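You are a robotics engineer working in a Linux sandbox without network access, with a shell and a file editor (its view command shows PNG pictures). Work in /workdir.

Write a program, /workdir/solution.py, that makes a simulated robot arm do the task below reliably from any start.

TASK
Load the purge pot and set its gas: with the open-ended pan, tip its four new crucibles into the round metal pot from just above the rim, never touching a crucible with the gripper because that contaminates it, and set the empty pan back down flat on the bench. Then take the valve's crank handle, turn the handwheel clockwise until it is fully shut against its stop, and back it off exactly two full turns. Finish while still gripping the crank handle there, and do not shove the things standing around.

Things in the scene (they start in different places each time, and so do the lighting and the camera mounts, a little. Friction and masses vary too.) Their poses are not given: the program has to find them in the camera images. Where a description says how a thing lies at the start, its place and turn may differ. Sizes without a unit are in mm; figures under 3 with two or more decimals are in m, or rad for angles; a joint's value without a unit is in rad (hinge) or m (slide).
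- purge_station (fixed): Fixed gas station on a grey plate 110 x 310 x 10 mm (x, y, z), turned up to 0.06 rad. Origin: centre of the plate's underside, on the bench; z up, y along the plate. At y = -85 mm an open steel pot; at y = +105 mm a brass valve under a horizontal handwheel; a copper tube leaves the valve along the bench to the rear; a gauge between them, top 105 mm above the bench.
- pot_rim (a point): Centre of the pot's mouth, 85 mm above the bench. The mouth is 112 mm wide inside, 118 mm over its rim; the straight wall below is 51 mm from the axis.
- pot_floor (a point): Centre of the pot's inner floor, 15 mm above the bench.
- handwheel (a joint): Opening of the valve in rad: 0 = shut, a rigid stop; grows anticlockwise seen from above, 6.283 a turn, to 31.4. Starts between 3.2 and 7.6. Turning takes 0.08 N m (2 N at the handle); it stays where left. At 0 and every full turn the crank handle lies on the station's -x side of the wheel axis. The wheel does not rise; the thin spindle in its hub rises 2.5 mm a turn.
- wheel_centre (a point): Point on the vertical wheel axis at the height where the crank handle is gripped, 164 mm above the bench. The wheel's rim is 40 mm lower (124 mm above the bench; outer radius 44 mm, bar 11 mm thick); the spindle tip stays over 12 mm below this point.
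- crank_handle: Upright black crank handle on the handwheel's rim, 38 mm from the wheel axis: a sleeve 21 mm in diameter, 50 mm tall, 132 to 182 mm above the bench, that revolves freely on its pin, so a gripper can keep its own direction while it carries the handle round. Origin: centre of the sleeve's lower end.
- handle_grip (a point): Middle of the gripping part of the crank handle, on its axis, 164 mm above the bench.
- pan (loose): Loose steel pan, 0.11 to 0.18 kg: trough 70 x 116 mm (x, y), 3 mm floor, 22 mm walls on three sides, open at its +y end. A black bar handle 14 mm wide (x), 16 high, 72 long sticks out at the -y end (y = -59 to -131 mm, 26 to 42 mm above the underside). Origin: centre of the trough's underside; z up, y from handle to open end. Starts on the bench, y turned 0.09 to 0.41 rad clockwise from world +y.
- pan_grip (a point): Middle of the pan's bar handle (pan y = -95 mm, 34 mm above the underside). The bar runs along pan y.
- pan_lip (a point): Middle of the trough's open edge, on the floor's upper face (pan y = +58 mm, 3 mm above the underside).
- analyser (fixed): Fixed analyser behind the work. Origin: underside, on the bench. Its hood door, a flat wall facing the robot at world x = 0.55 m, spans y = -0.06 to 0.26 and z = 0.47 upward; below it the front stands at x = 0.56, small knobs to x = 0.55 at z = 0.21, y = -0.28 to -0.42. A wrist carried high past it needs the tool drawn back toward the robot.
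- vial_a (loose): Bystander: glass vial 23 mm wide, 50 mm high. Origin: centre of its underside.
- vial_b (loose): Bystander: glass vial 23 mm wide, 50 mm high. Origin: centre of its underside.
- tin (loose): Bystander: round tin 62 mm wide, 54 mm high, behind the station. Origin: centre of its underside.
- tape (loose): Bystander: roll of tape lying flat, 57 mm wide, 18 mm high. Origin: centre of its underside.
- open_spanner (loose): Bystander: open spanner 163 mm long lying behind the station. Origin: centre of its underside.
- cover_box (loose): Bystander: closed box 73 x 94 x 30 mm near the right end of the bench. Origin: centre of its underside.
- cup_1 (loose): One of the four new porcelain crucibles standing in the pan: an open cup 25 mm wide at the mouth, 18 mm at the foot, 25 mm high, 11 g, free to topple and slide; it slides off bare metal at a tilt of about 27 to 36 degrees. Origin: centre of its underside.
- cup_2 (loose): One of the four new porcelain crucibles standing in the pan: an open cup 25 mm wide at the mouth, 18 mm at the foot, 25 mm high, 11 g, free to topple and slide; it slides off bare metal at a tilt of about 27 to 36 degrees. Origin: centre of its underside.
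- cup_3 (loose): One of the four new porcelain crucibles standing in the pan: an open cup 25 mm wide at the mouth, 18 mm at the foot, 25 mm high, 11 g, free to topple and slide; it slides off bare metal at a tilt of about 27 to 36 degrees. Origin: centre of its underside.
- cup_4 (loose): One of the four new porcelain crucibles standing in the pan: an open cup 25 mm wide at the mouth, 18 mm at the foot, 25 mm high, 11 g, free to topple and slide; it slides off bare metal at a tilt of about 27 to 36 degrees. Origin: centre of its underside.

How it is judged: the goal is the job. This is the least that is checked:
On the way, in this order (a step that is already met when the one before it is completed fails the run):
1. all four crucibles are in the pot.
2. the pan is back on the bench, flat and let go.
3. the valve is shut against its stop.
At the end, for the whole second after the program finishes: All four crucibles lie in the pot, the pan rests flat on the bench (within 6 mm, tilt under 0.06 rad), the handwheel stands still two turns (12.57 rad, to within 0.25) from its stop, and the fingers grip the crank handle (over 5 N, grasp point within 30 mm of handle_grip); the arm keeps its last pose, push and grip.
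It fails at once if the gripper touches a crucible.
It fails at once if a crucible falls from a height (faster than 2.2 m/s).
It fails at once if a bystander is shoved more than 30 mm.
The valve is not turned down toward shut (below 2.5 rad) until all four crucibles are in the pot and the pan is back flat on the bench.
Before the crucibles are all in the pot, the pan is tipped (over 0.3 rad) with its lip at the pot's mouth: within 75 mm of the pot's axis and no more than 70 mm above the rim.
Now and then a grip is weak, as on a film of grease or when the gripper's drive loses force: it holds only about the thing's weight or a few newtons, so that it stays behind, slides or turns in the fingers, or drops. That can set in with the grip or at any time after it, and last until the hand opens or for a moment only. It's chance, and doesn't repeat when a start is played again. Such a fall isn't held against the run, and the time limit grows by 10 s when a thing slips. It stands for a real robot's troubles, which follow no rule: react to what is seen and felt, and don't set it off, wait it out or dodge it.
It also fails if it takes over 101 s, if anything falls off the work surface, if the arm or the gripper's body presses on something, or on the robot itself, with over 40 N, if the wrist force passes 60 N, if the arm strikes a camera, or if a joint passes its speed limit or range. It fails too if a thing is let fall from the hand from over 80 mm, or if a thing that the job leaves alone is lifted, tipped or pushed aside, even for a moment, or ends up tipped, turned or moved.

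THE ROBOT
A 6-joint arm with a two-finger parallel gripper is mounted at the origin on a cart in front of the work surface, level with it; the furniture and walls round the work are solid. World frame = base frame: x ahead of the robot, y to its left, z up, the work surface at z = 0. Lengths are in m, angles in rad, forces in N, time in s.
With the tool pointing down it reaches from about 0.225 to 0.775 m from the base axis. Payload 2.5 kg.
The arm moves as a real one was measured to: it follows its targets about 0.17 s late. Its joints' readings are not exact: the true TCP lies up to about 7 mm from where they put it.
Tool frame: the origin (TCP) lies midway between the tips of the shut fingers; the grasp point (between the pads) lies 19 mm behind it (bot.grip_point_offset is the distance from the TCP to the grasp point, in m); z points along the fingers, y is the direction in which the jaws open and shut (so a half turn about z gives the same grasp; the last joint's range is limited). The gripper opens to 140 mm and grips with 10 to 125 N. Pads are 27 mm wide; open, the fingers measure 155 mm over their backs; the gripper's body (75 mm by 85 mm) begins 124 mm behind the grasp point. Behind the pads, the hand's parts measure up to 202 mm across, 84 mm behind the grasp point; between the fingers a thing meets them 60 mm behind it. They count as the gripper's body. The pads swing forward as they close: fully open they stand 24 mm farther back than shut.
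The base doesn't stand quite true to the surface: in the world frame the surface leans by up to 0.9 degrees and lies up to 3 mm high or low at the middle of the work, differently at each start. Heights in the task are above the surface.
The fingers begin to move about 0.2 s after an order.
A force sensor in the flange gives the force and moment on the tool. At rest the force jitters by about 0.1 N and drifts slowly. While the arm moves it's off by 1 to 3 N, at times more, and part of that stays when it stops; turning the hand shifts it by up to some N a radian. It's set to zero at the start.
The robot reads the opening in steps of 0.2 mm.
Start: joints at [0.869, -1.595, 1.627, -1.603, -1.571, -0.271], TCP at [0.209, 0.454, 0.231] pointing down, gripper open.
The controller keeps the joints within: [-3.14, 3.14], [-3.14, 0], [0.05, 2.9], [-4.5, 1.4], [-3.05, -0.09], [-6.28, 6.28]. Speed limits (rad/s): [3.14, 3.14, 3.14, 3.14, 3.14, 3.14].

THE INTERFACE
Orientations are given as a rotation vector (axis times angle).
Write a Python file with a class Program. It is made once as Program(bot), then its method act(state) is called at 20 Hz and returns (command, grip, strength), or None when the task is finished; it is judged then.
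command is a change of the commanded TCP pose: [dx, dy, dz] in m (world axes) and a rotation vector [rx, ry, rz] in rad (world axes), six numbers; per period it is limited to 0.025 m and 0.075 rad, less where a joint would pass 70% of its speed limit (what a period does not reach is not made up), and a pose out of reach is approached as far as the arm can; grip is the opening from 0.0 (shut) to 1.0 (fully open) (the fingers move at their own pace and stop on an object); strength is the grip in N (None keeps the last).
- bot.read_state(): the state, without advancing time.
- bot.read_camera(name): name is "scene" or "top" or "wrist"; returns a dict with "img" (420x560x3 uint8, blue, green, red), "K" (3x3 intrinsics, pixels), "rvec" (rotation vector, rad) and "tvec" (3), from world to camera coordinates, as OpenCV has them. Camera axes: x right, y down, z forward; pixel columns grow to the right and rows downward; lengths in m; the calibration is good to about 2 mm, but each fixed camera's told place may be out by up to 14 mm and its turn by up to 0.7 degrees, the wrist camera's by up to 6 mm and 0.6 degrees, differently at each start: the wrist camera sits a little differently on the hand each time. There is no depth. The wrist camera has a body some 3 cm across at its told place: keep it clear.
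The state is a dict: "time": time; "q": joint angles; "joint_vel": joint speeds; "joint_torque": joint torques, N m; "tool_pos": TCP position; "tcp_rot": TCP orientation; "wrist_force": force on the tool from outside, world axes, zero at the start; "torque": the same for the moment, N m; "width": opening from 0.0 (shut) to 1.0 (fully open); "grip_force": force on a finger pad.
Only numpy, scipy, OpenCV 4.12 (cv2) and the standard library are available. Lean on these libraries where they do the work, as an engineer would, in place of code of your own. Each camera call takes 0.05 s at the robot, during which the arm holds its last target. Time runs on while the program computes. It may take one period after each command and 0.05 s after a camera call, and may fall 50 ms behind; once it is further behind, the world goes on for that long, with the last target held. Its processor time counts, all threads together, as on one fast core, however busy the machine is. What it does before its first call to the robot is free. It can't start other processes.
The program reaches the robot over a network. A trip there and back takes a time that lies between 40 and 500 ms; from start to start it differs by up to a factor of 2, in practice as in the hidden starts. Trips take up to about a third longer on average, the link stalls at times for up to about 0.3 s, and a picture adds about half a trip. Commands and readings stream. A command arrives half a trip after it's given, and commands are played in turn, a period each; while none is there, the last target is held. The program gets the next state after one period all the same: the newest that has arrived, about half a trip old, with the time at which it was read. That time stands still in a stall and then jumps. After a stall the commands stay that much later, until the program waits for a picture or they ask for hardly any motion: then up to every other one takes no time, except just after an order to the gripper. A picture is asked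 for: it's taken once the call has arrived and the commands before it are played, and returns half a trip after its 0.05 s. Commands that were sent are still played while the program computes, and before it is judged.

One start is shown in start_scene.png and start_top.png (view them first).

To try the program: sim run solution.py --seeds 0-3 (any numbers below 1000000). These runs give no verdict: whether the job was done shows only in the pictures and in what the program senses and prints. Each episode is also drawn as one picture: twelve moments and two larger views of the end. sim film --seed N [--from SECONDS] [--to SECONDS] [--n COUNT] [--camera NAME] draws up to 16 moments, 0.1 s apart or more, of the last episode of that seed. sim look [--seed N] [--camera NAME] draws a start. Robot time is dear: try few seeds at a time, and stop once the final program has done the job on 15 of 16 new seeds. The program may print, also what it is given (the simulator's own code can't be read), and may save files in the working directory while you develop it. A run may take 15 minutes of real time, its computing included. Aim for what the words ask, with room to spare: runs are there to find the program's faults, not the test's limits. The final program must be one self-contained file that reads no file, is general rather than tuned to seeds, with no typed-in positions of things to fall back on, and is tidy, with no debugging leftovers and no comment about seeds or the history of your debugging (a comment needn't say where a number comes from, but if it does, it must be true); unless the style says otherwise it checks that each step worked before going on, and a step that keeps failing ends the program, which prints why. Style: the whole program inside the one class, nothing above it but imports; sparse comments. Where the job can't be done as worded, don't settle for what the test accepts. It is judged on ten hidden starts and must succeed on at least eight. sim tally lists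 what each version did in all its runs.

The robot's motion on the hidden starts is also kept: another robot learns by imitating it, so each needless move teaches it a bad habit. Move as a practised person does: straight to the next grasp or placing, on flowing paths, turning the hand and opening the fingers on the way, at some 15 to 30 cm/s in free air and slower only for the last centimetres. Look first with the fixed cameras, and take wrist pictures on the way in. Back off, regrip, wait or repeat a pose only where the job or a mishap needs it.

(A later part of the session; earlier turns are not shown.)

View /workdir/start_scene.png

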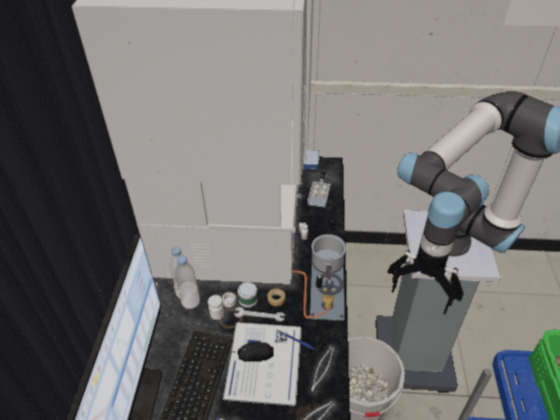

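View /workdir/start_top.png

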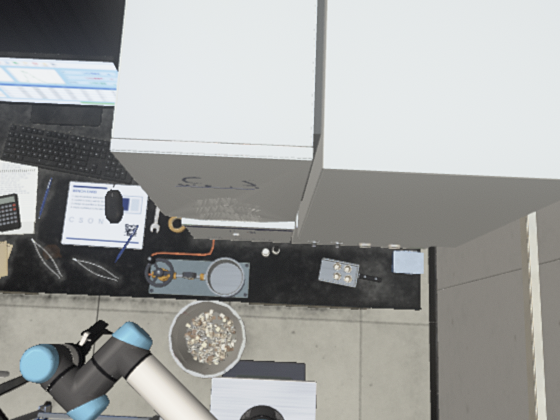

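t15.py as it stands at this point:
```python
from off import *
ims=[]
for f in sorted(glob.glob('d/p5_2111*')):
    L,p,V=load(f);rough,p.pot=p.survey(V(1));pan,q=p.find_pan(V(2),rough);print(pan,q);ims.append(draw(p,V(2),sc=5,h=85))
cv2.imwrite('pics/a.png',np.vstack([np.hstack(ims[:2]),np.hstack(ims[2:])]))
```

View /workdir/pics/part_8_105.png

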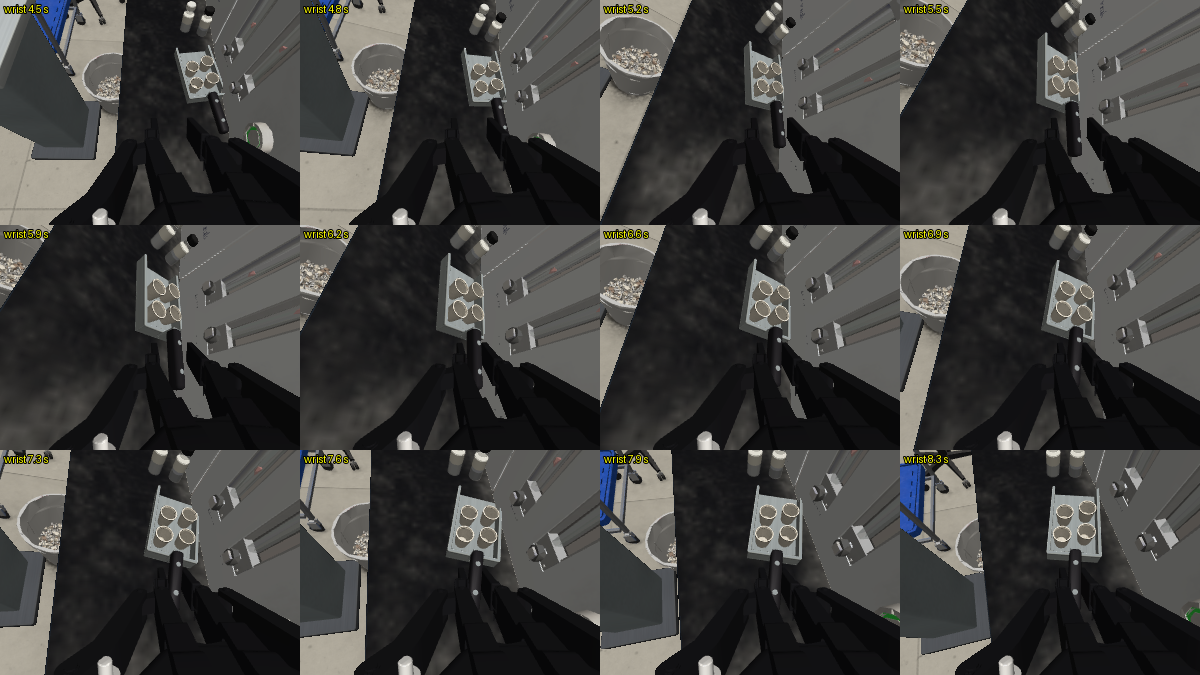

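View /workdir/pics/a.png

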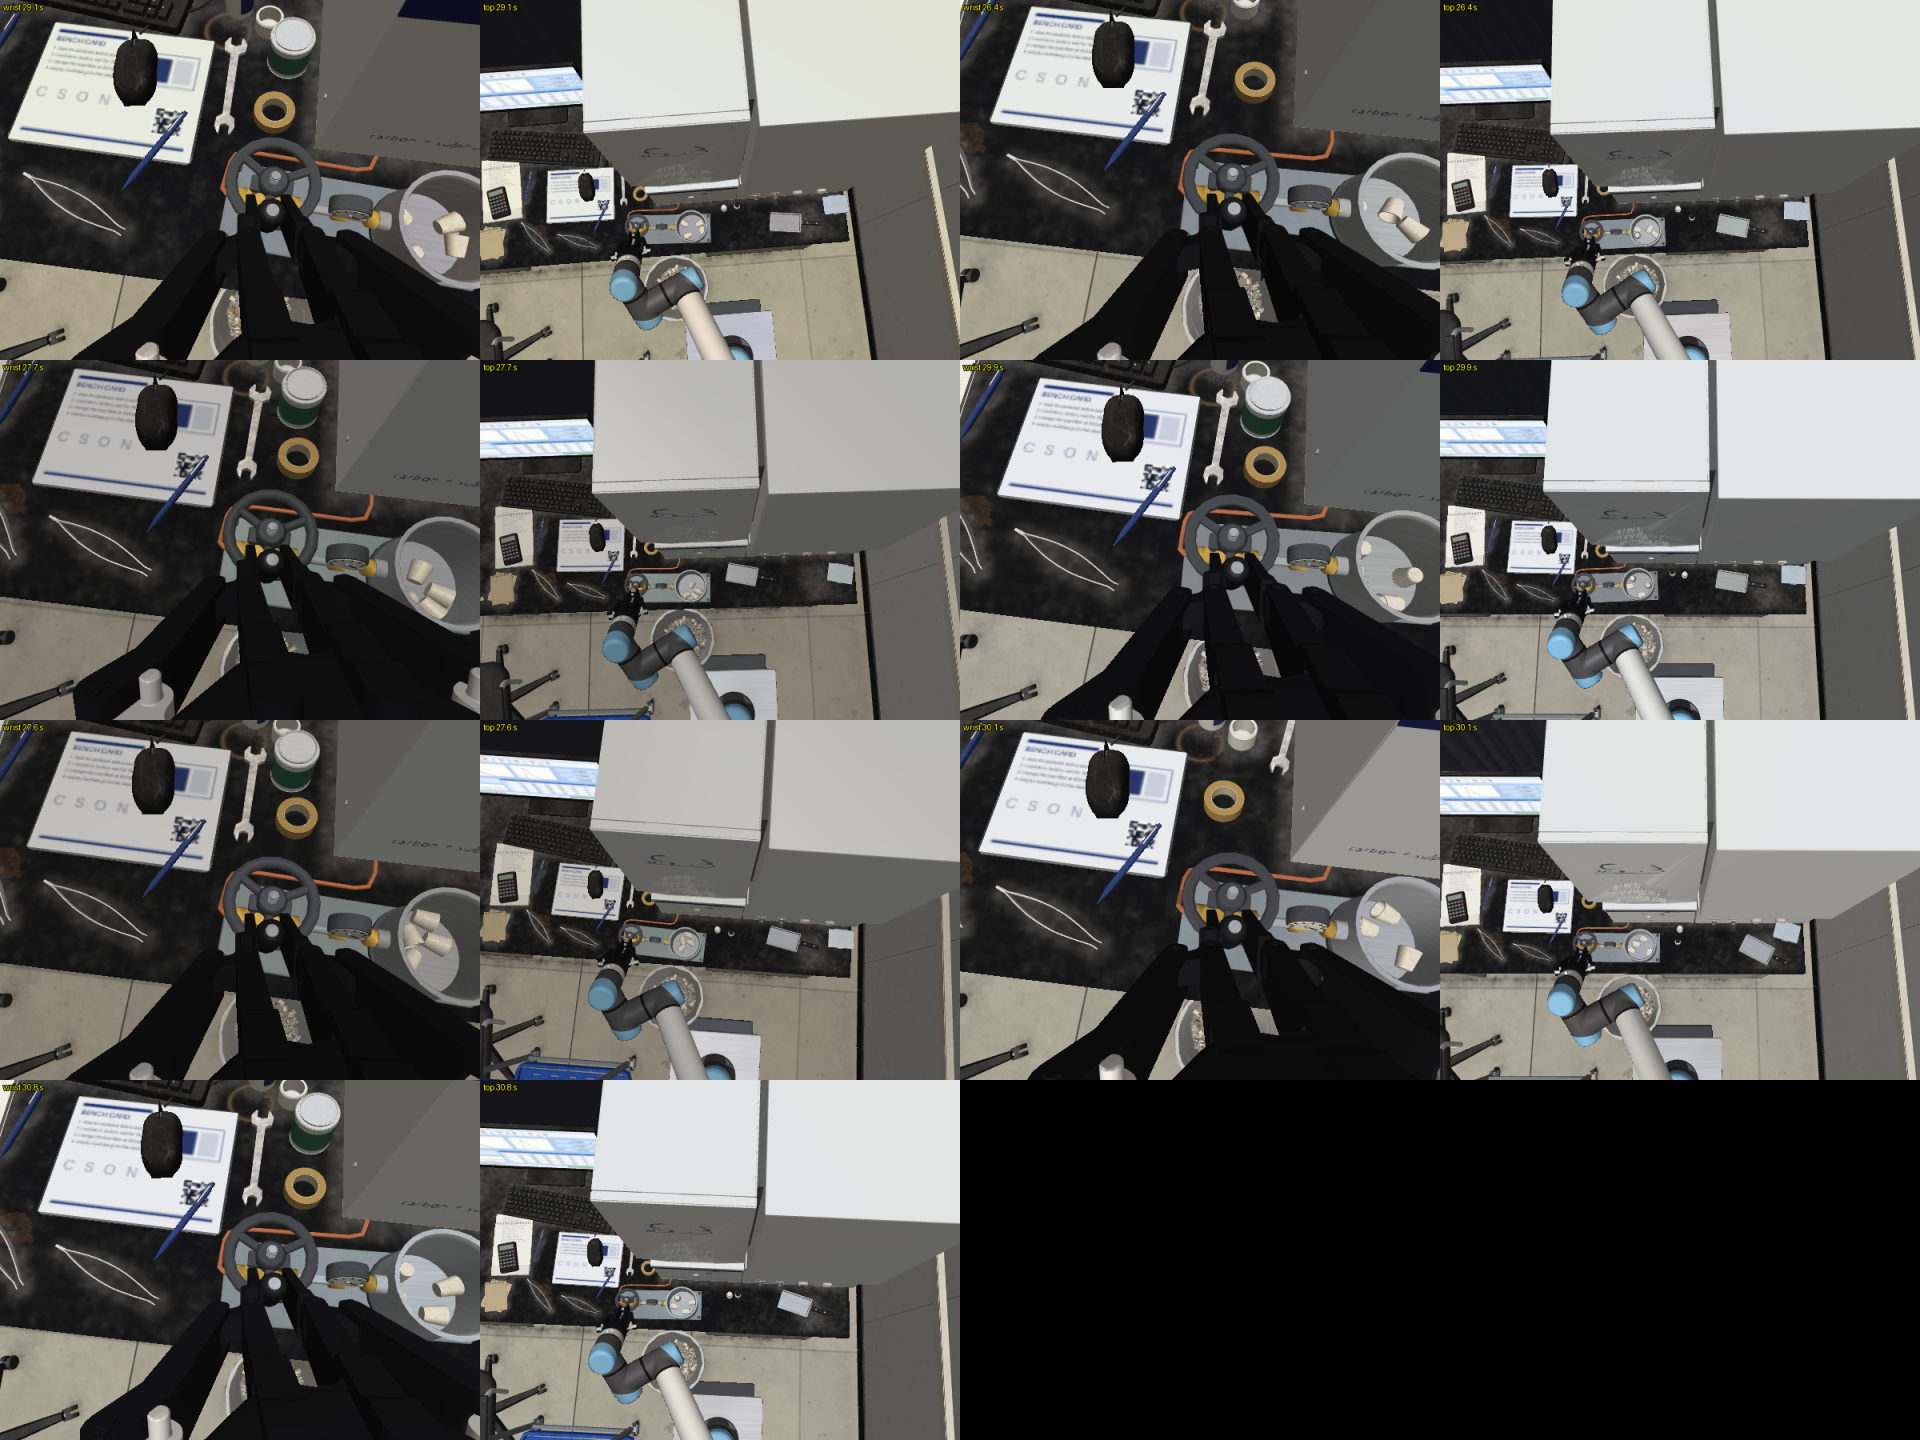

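```bash
cd /workdir && python3 -c "open('solution.py','w').write(''.join(l for l in open('debug_src.py') if '# DBG' not in l))" && grep -n "dbg\|DBG\|print\|seed" solution.py; sim run solution.py --seeds 200-203 2>&1 | tail -30
cat > ends.py <<'E'
import cv2,numpy as np,sys,glob,os
ims=[]
for s in sys.argv[1:]:
    f=max(glob.glob(f'pics/film_*_{s}.png'),key=os.path.getmtime);i=cv2.imread(f)
    a=cv2.resize(i[675+220:675+340,720:1100],None,fx=3.4,fy=3.4,interpolation=cv2.INTER_CUBIC)
    b=cv2.resize(i[675+160:675+360,260:600],(int(340*a.shape[0]/200),a.shape[0]),interpolation=cv2.INTER_CUBIC)
    a=np.hstack([a,b]);cv2.putText(a,s,(5,30),0,1,(0,0,255),2);ims.append(a)
cv2.imwrite('pics/a.png',np.vstack(ims))
E
python3 ends.py 200 201 202 203
```

View /workdir/pics/a.png

```text
53:            print("Stopped:", failure)
461:                print("The pan slipped as it was lifted; gripping it again.")
525:            print("The pan slipped on its way back.")
528:        print("The pan fell; looking for it.")
650:            print("The crank handle slipped; gripping it again.")
seed 200: ran (26.57 s)
  peaks (forces smoothed over 0.04 s; joint_speed as a share of its limit): {'wrist_N': 26.52, 'joint_speed': 0.48}
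seed 201: ran (29.45 s, 0.05 s of it while the program computed)
  peaks (forces smoothed over 0.04 s; joint_speed as a share of its limit): {'wrist_N': 20.22, 'joint_speed': 0.48}
seed 202: ran (28.71 s)
  peaks (forces smoothed over 0.04 s; joint_speed as a share of its limit): {'wrist_N': 17.39, 'joint_speed': 0.53}
seed 203: ran (27.61 s)
  peaks (forces smoothed over 0.04 s; joint_speed as a share of its limit): {'wrist_N': 18.1, 'joint_speed': 0.57}
seed 200 drawn, picture: /workdir/pics/film_76_200.png
seed 201 drawn, picture: /workdir/pics/film_76_201.png
seed 202 drawn, picture: /workdir/pics/film_76_202.png
seed 203 drawn, picture: /workdir/pics/film_76_203.png
4 run
```

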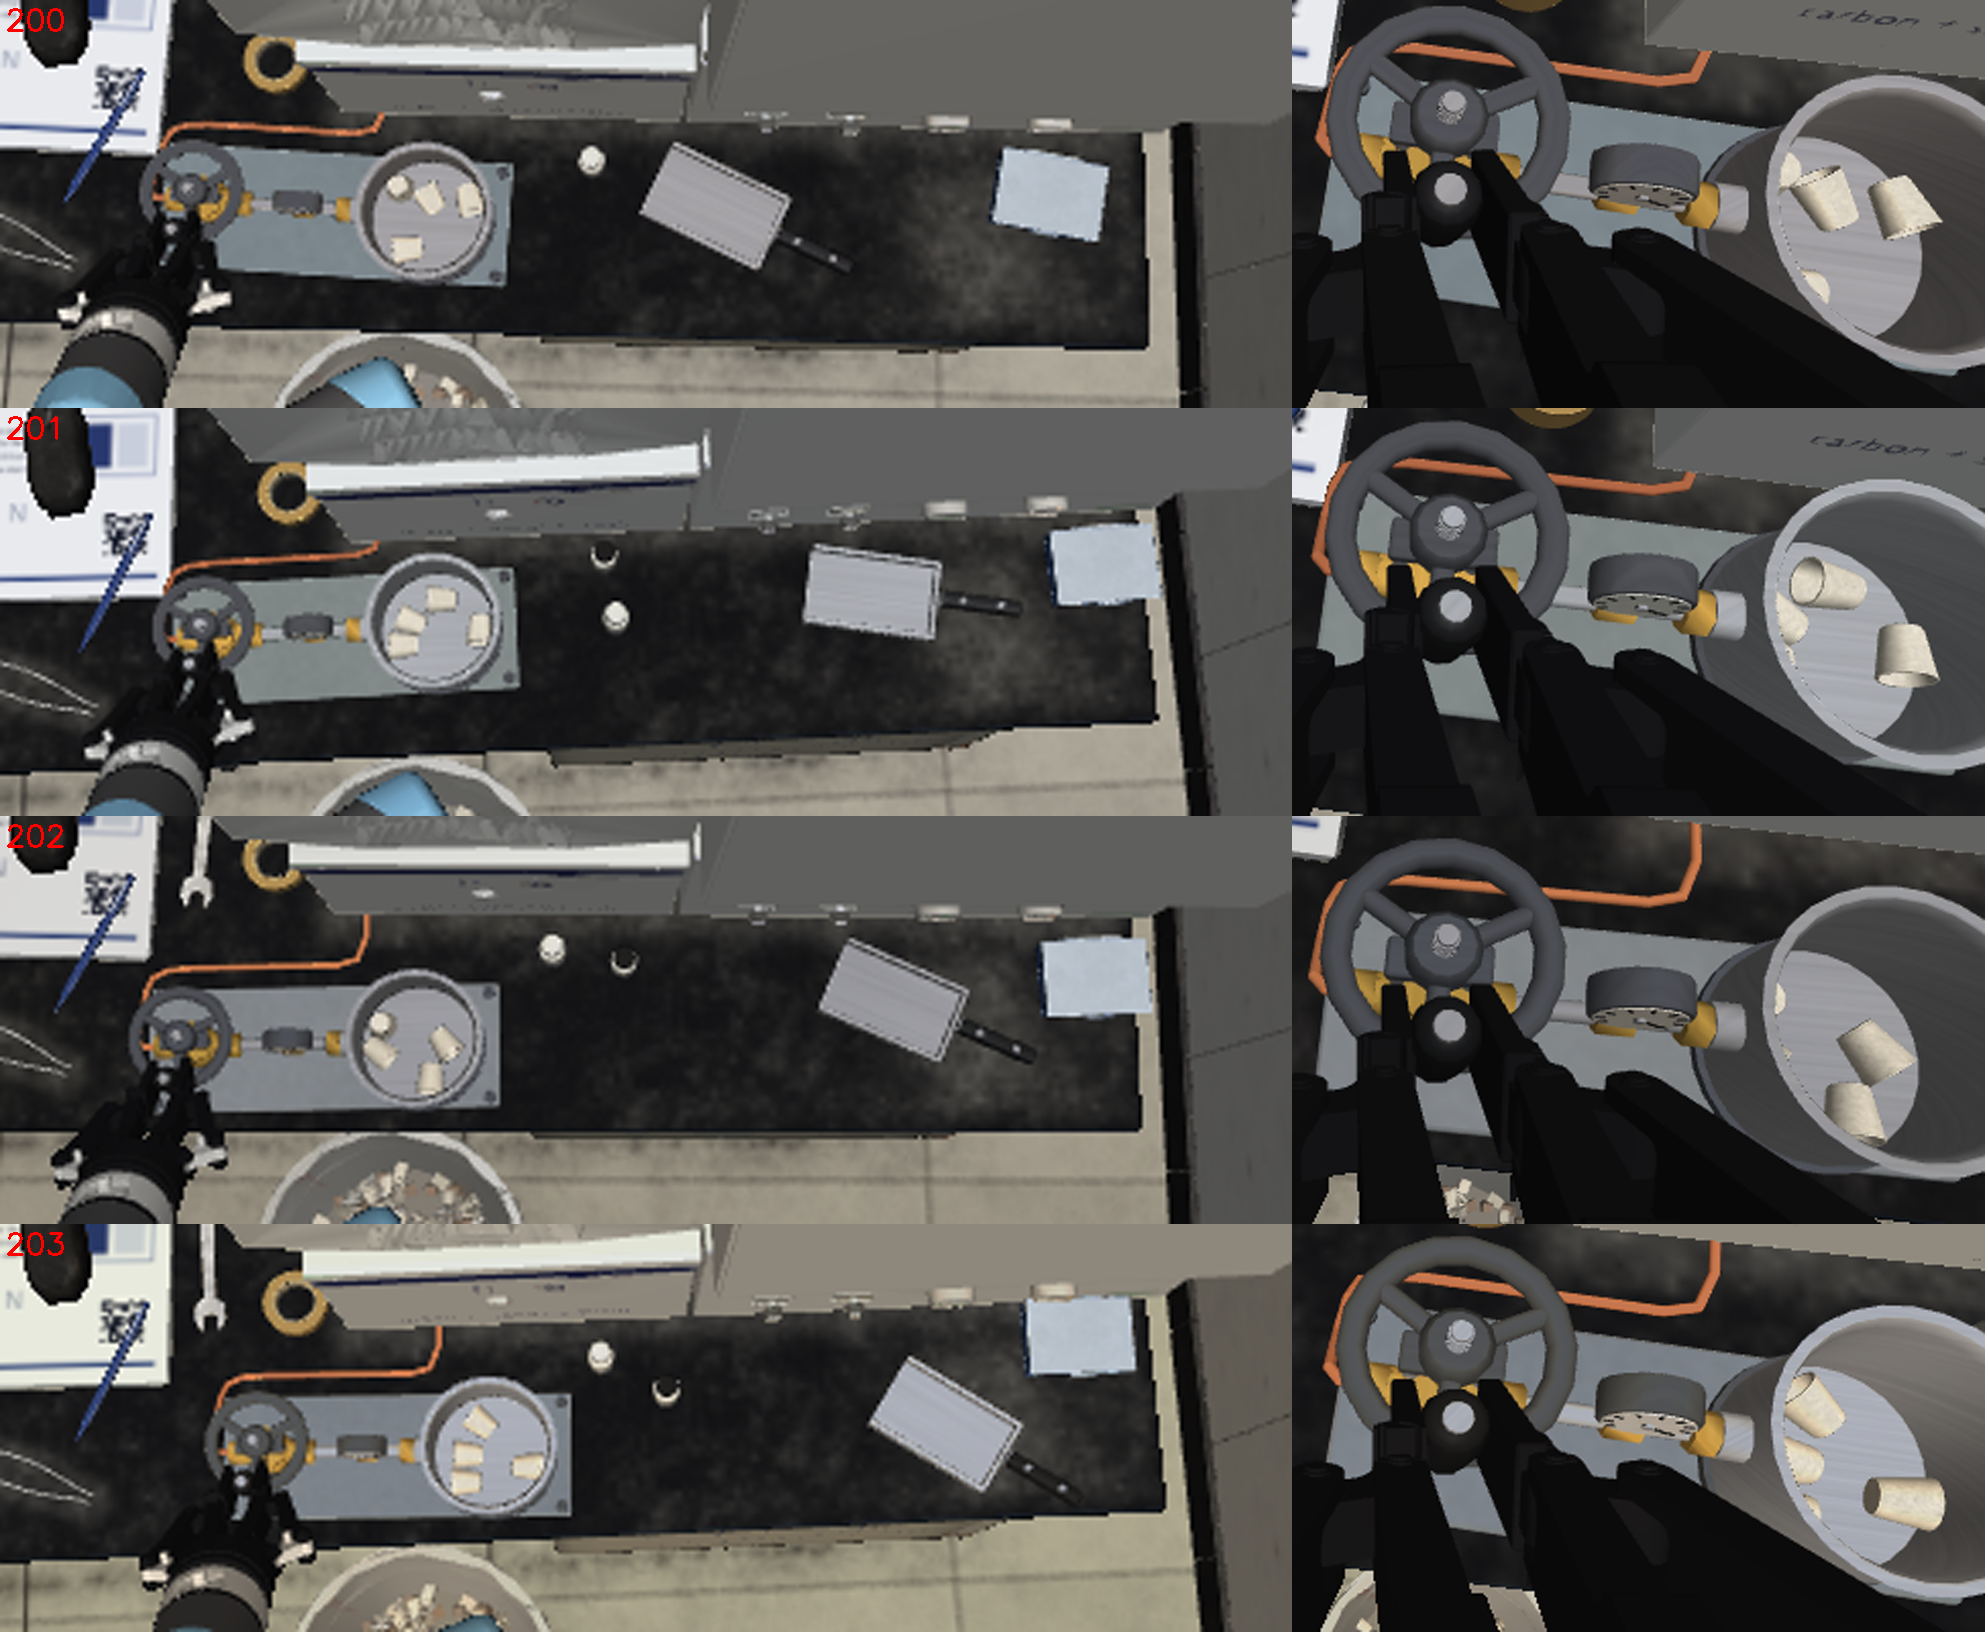

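```bash
cd /workdir && sim run solution.py --seeds 204-207 2>&1 | tail -30; python3 ends.py 204 205 206 207
```

View /workdir/pics/a.png

```text
seed 204: ran (27.97 s)
  peaks (forces smoothed over 0.04 s; joint_speed as a share of its limit): {'wrist_N': 19.43, 'joint_speed': 0.52}
seed 205: ran (26.49 s, 0.05 s of it while the program computed)
  peaks (forces smoothed over 0.04 s; joint_speed as a share of its limit): {'wrist_N': 21.82, 'joint_speed': 0.53}
seed 206: ran (27.69 s)
  peaks (forces smoothed over 0.04 s; joint_speed as a share of its limit): {'wrist_N': 24.04, 'joint_speed': 0.52}
seed 207: ran (26.46 s, 0.05 s of it while the program computed)
  peaks (forces smoothed over 0.04 s; joint_speed as a share of its limit): {'wrist_N': 23.09, 'joint_speed': 0.53}
seed 204 drawn, picture: /workdir/pics/film_80_204.png
seed 205 drawn, picture: /workdir/pics/film_80_205.png
seed 206 drawn, picture: /workdir/pics/film_80_206.png
seed 207 drawn, picture: /workdir/pics/film_80_207.png
4 run
```

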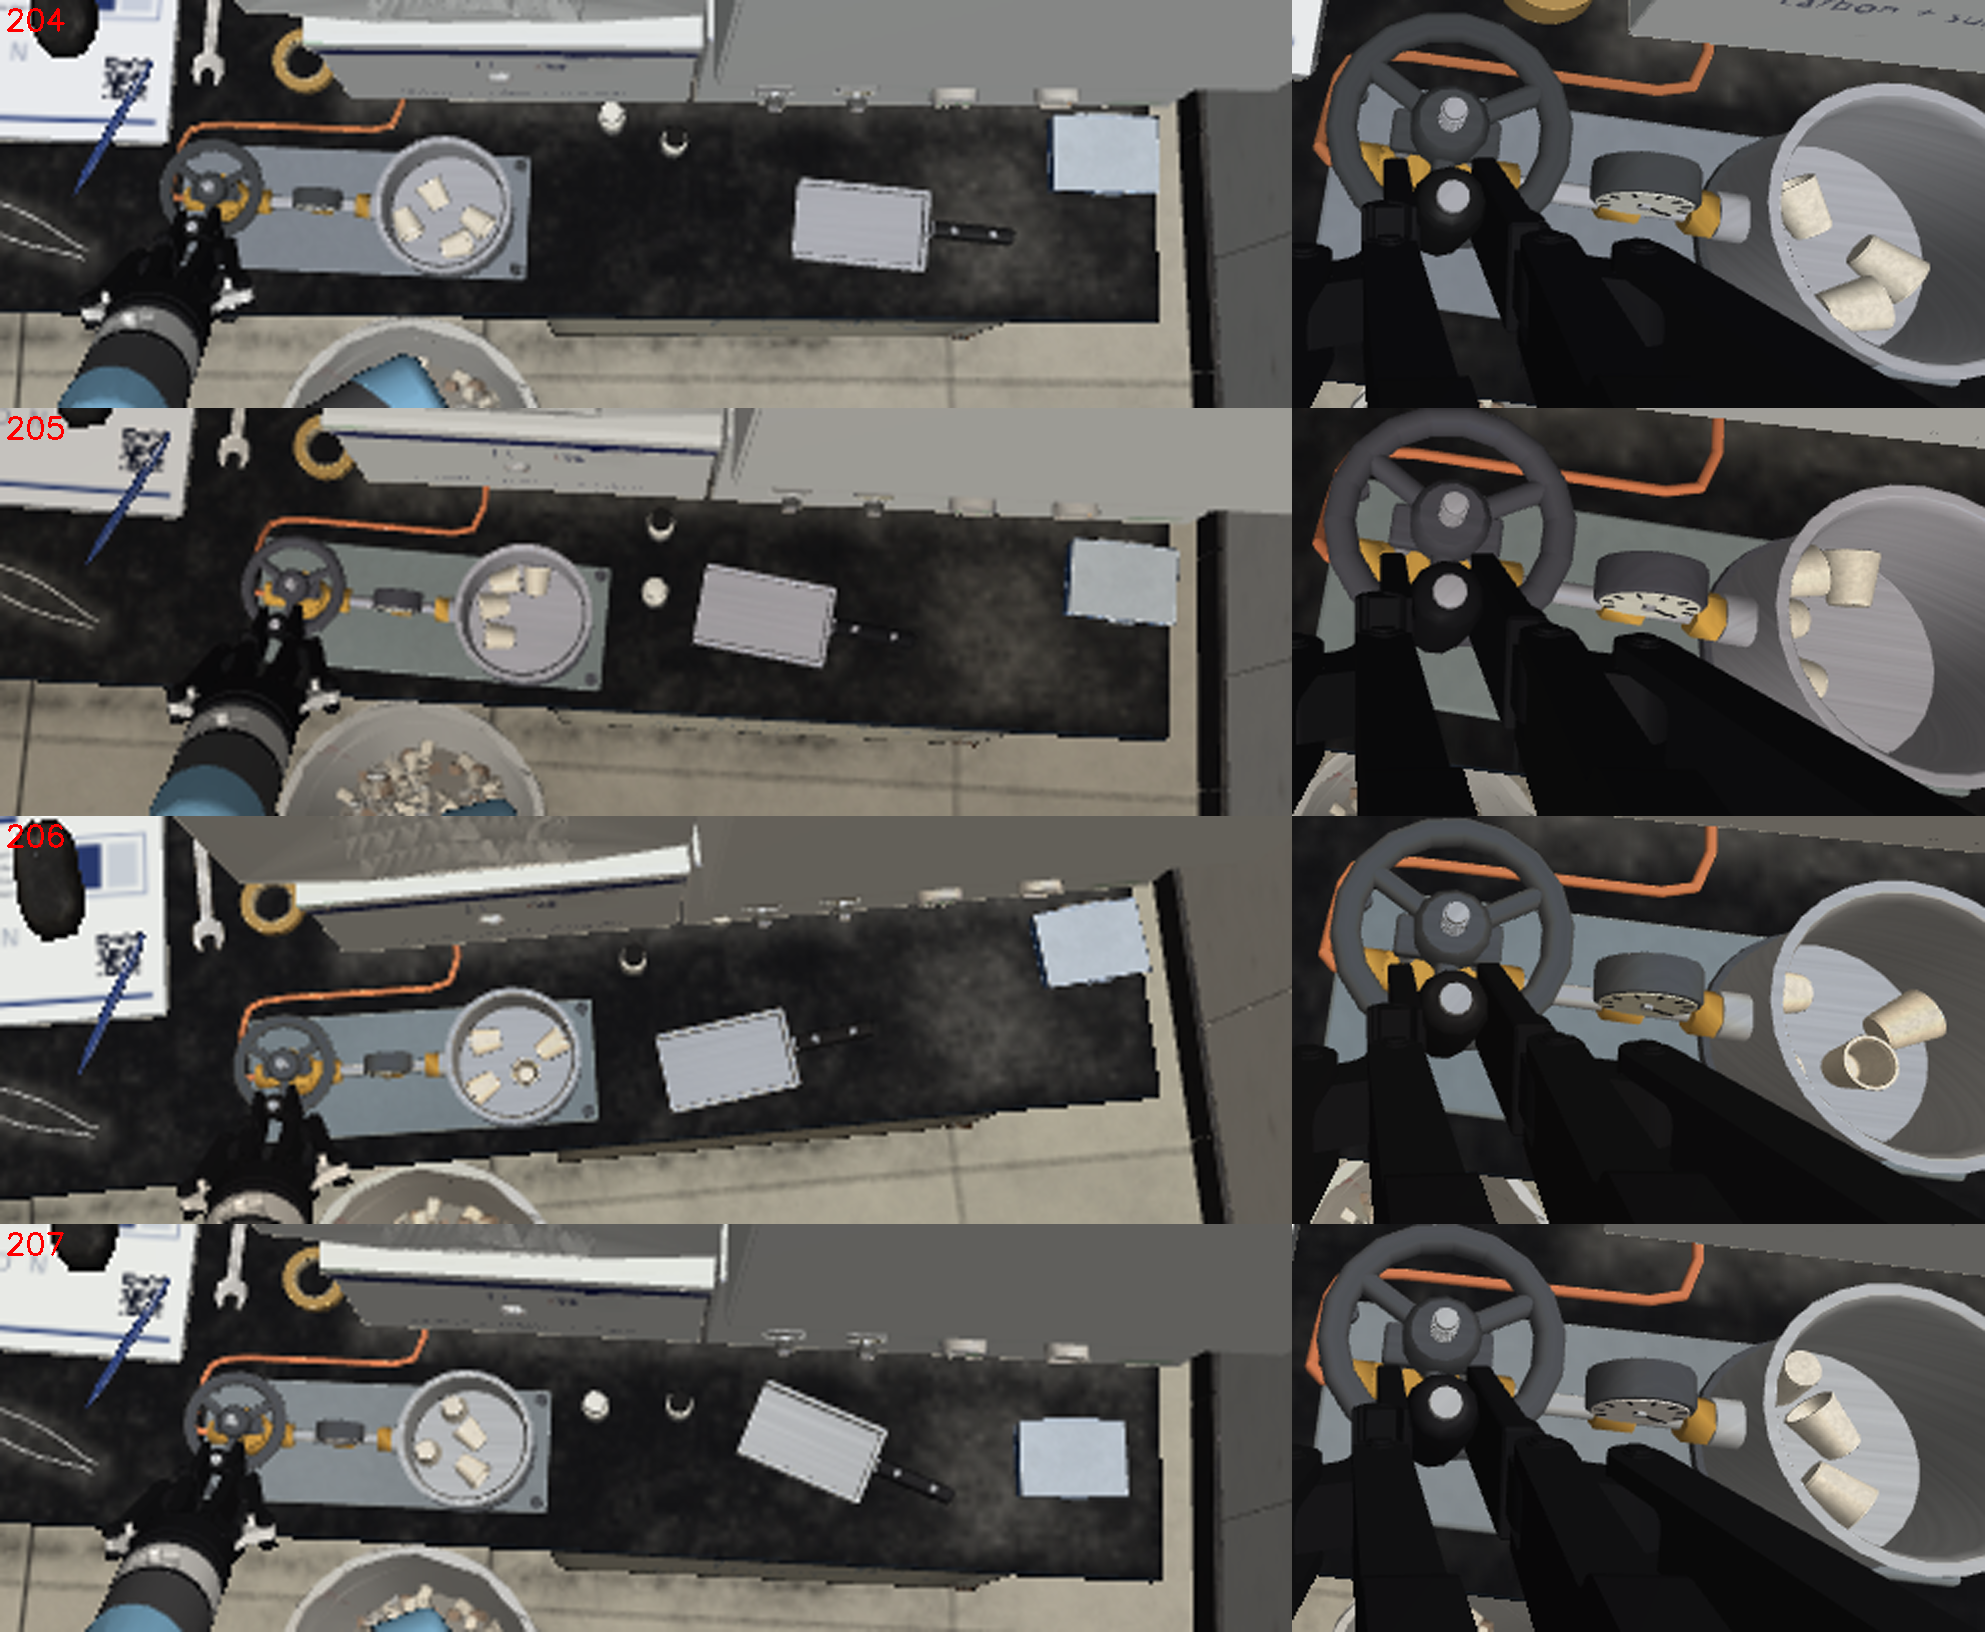

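```bash
cd /workdir && sim run solution.py --seeds 208-211 2>&1 | tail -30; python3 ends.py 208 209 210 211
```

View /workdir/pics/a.png

```text
seed 208: ran (27.82 s, 0.05 s of it while the program computed)
  peaks (forces smoothed over 0.04 s; joint_speed as a share of its limit): {'wrist_N': 23.87, 'joint_speed': 0.51}
seed 209: ran (26.89 s)
  peaks (forces smoothed over 0.04 s; joint_speed as a share of its limit): {'wrist_N': 24.36, 'joint_speed': 0.56}
seed 210: ran (26.12 s)
  peaks (forces smoothed over 0.04 s; joint_speed as a share of its limit): {'wrist_N': 17.7, 'joint_speed': 0.5}
seed 211: ran (27.02 s)
  peaks (forces smoothed over 0.04 s; joint_speed as a share of its limit): {'wrist_N': 17.92, 'joint_speed': 0.53}
seed 208 drawn, picture: /workdir/pics/film_84_208.png
seed 209 drawn, picture: /workdir/pics/film_84_209.png
seed 210 drawn, picture: /workdir/pics/film_84_210.png
seed 211 drawn, picture: /workdir/pics/film_84_211.png
4 run
```

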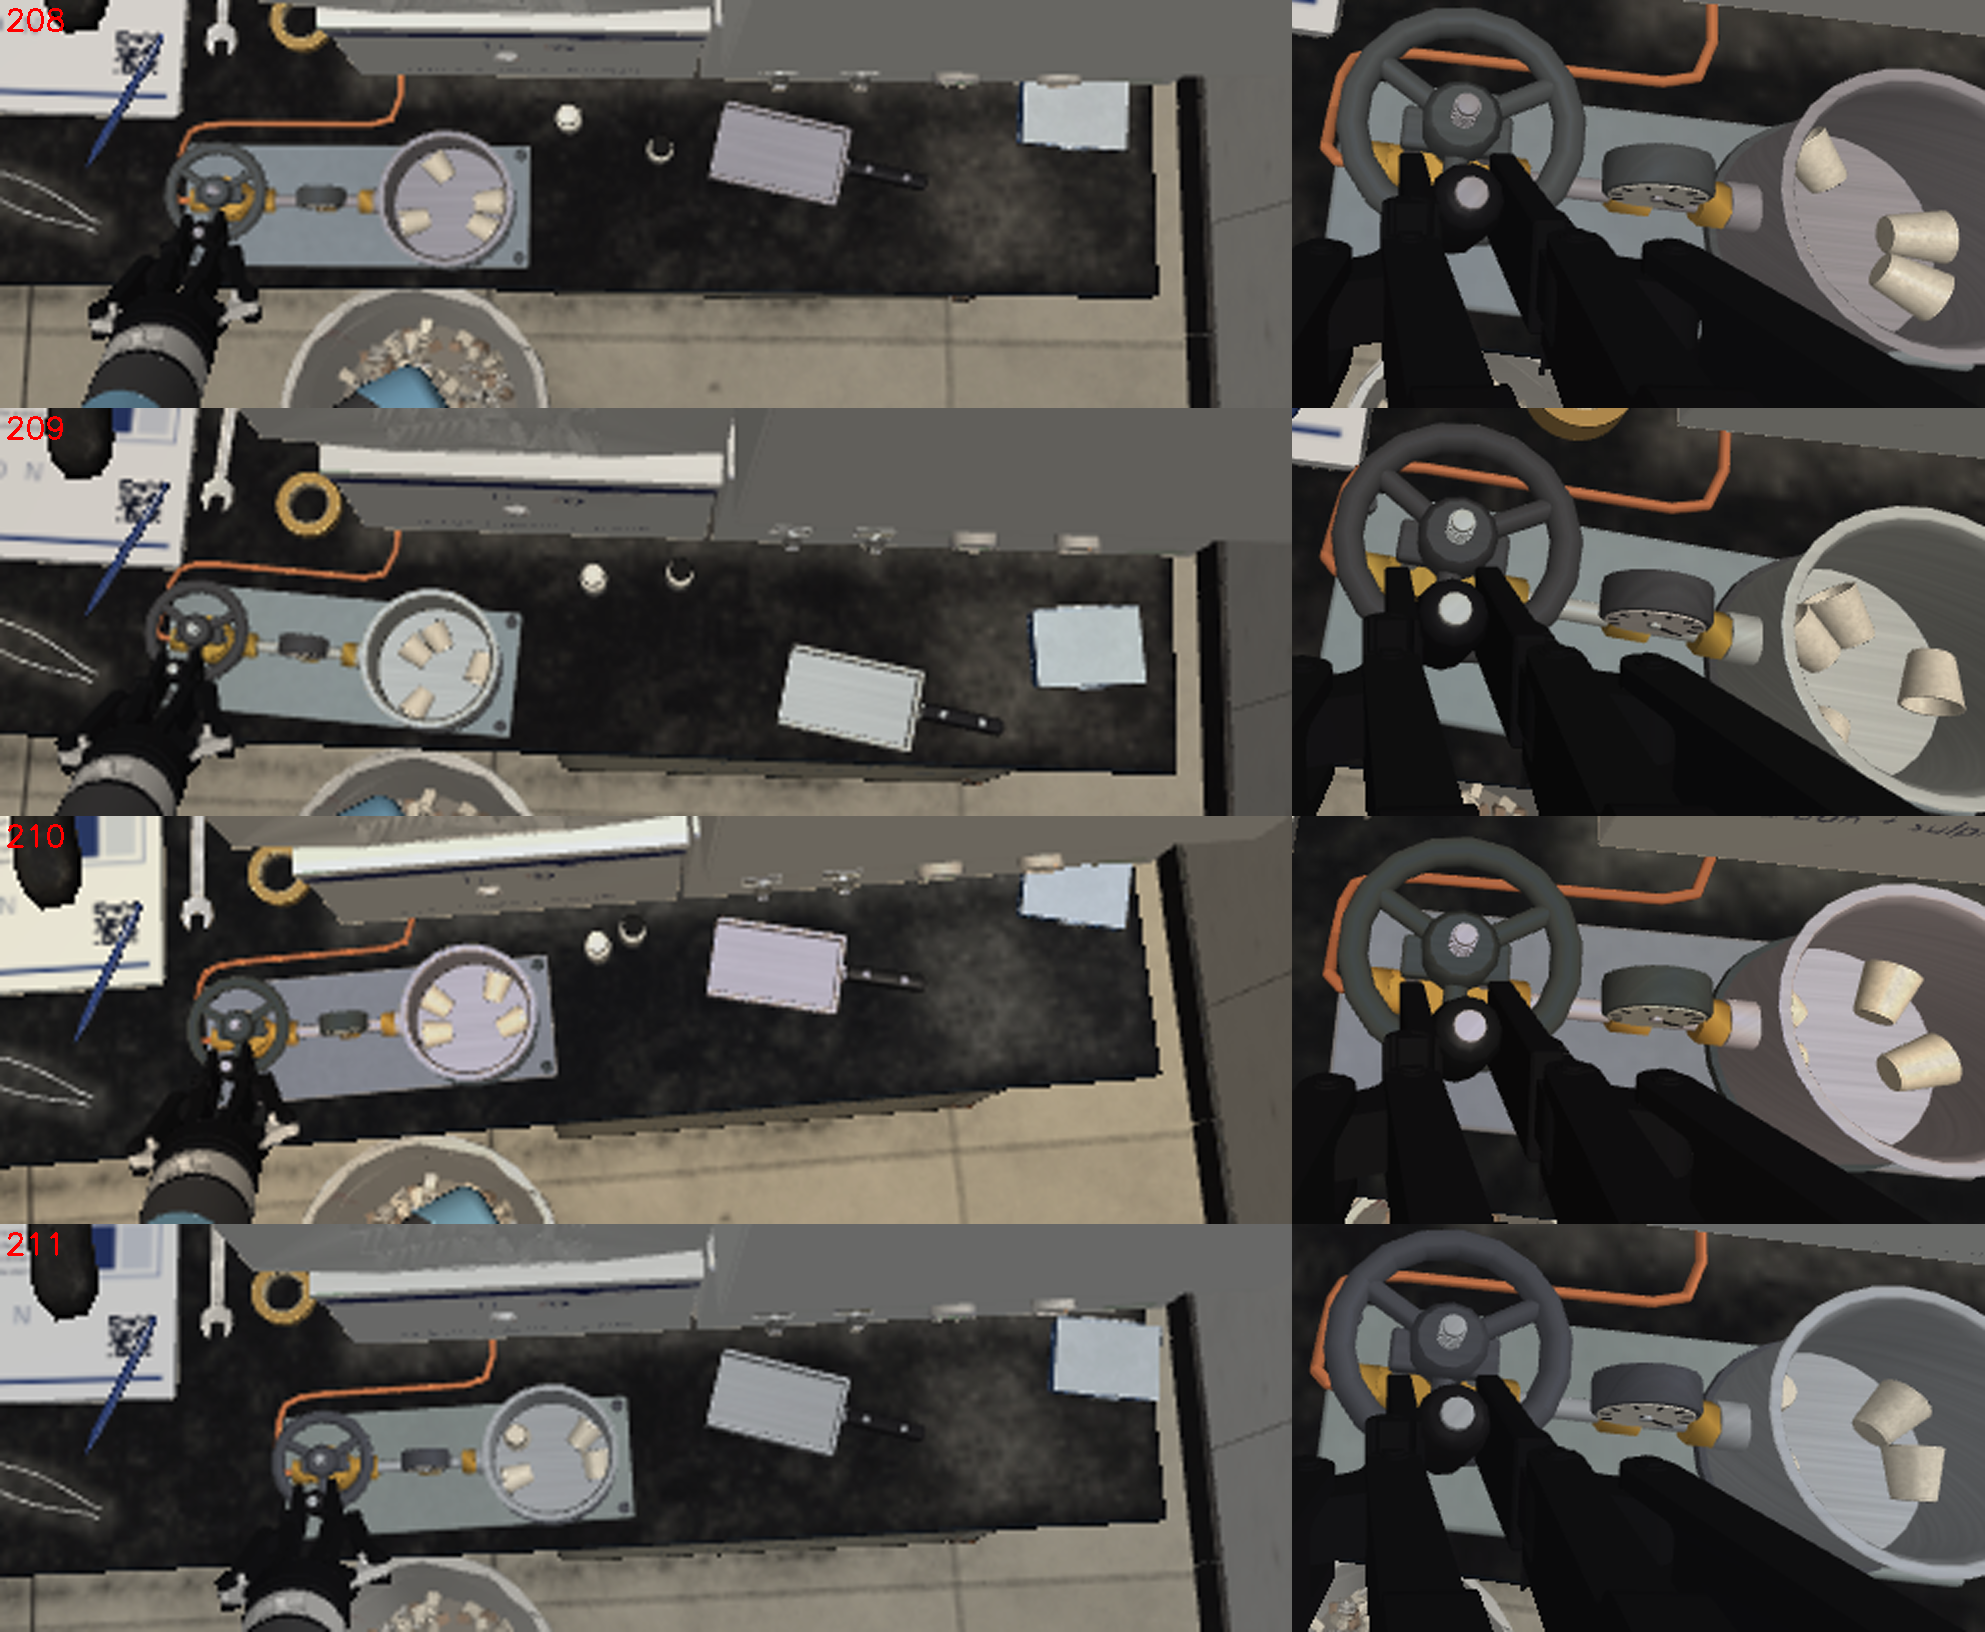

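```bash
cd /workdir && sim run solution.py --seeds 212-215 2>&1 | tail -30; python3 ends.py 212 213 214 215; sim look --seed 211 --camera top; sim tally | tail -3
```

View /workdir/pics/a.png

```text
seed 212: ran (28.46 s)
  peaks (forces smoothed over 0.04 s; joint_speed as a share of its limit): {'wrist_N': 16.99, 'joint_speed': 0.51}
seed 213: ran (26.94 s)
  peaks (forces smoothed over 0.04 s; joint_speed as a share of its limit): {'wrist_N': 26.19, 'joint_speed': 0.56}
seed 214: ran (26.08 s)
  peaks (forces smoothed over 0.04 s; joint_speed as a share of its limit): {'wrist_N': 17.5, 'joint_speed': 0.5}
seed 215: ran (26.14 s)
  peaks (forces smoothed over 0.04 s; joint_speed as a share of its limit): {'wrist_N': 20.21, 'joint_speed': 0.51}
seed 212 drawn, picture: /workdir/pics/film_88_212.png
seed 213 drawn, picture: /workdir/pics/film_88_213.png
seed 214 drawn, picture: /workdir/pics/film_88_214.png
seed 215 drawn, picture: /workdir/pics/film_88_215.png
4 run
picture: /workdir/pics/look_76.png
version 14, dev.py: 1 runs, on seeds 105; peak wrist force 1 N, highest fall 0 mm, largest shift of a thing to be left alone 0 mm
version 15, dev.py: 1 runs, on seeds 105; peak wrist force 21 N, highest fall 47 mm, largest shift of a thing to be left alone 0 mm
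version 16, solution.py as it stands: 16 runs, on seeds 200-215; peak wrist force 26 N, highest fall 61 mm, largest shift of a thing to be left alone 0 mm
```

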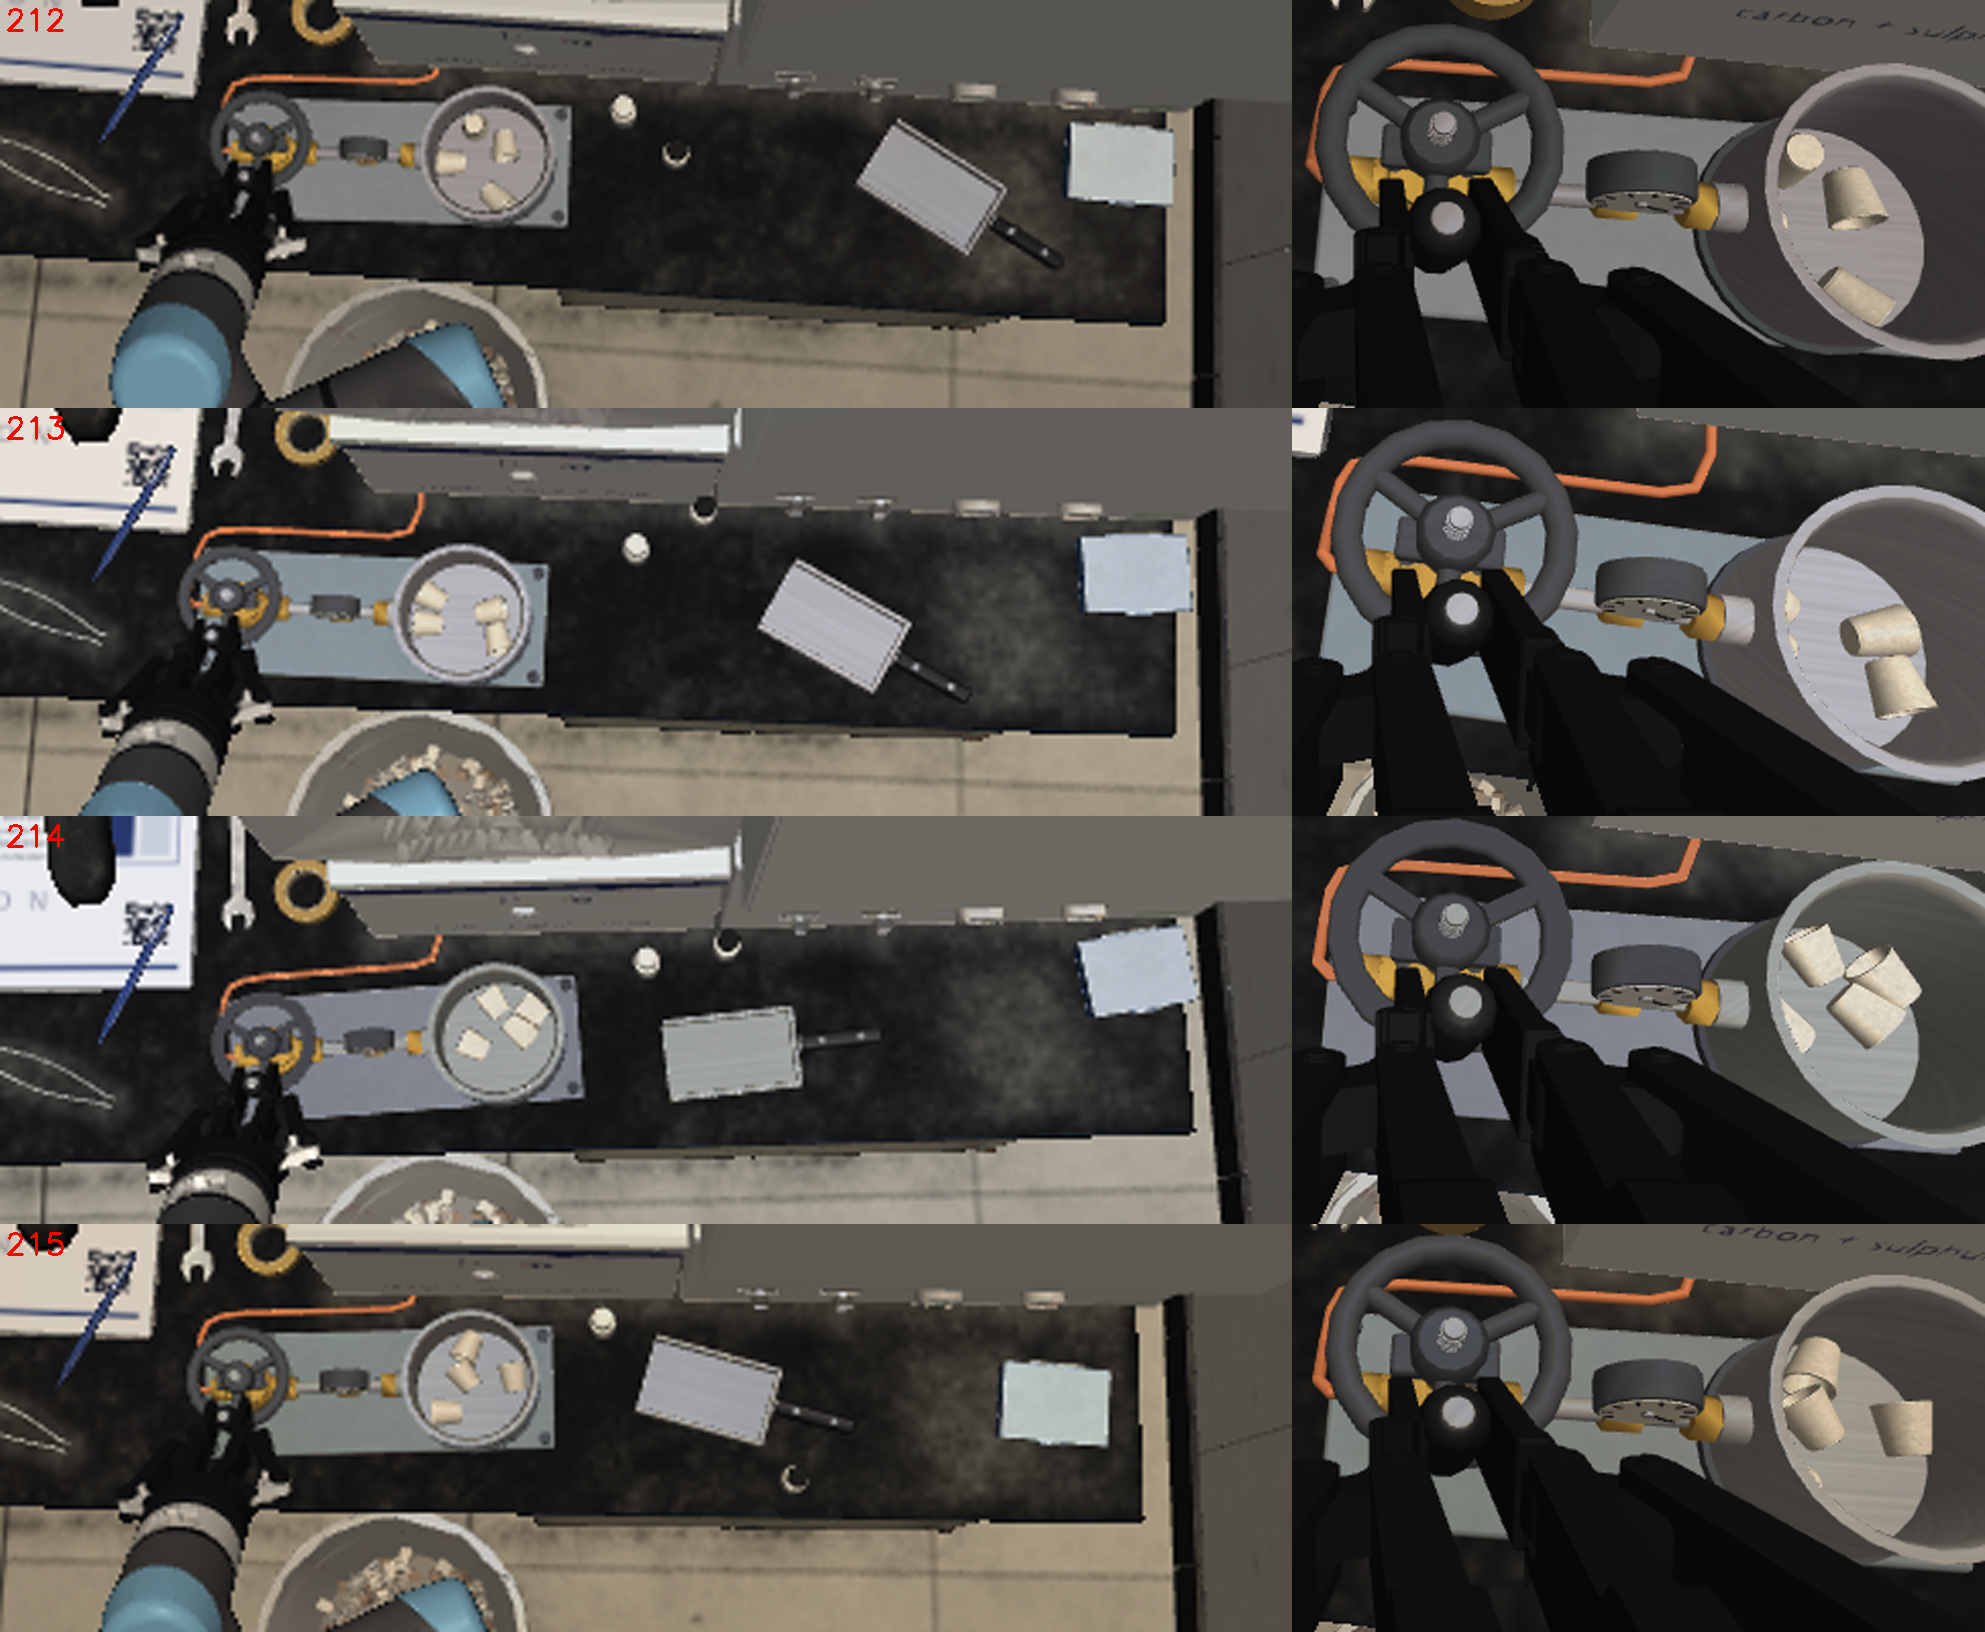

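View /workdir/pics/look_76.png

```bash
cd /workdir && head -10 solution.py; grep -n "#\|open(" solution.py; python3 -c "
import ast;t=ast.parse(open('solution.py').read());print([type(n).__name__ for n in t.body])"; wc -l solution.py
```

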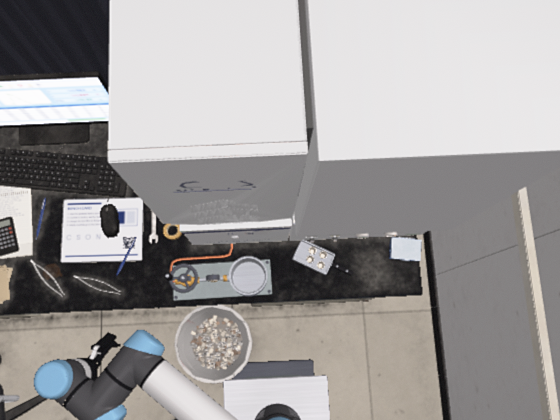

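```text
import cv2
import numpy as np
from scipy.interpolate import BSpline
from scipy.ndimage import gaussian_filter1d
from scipy.optimize import least_squares
from scipy.spatial.transform import Rotation


class Program:
    """Poses are (x, y, z, yaw, pitch, roll). The hand's is that of its grasp point, pointing down when
18:    # Finger joint, knuckle, camera and wrist as spheres, and how far toward the analyser and the wall they may go.
66:    # Geometry and motion
90:        # Fully rolled, only the finger is still close, and it passes below the knobs.
144:    # Vision
199:    # Edge samples (given in mm) are rows of point, tangent, outward direction, tube radius and sign of the outward step.
356:    # The pan
437:            # The fingers close to just over the bar's slanted width, and lag the order as the arm does.
446:            # Down at the handle the hand is below the analyser's knobs and has a little more room.
537:        # The hand leans back along the handle, as far as the wall allows, so that it ends the pour near upright.
542:        # The wrist picture reveals the fixed camera's offset.
545:        # Pour along the bench, turning the handle toward the robot only as the analyser demands.
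558:    # The valve
614:            # The circle's centre gives way to radial force, and the target leads the lagging arm.
639:        # The middle of the valve's starting range settles which turn the handle is on.
['Import', 'Import', 'ImportFrom', 'ImportFrom', 'ImportFrom', 'ImportFrom', 'ClassDef']
652 solution.py
```

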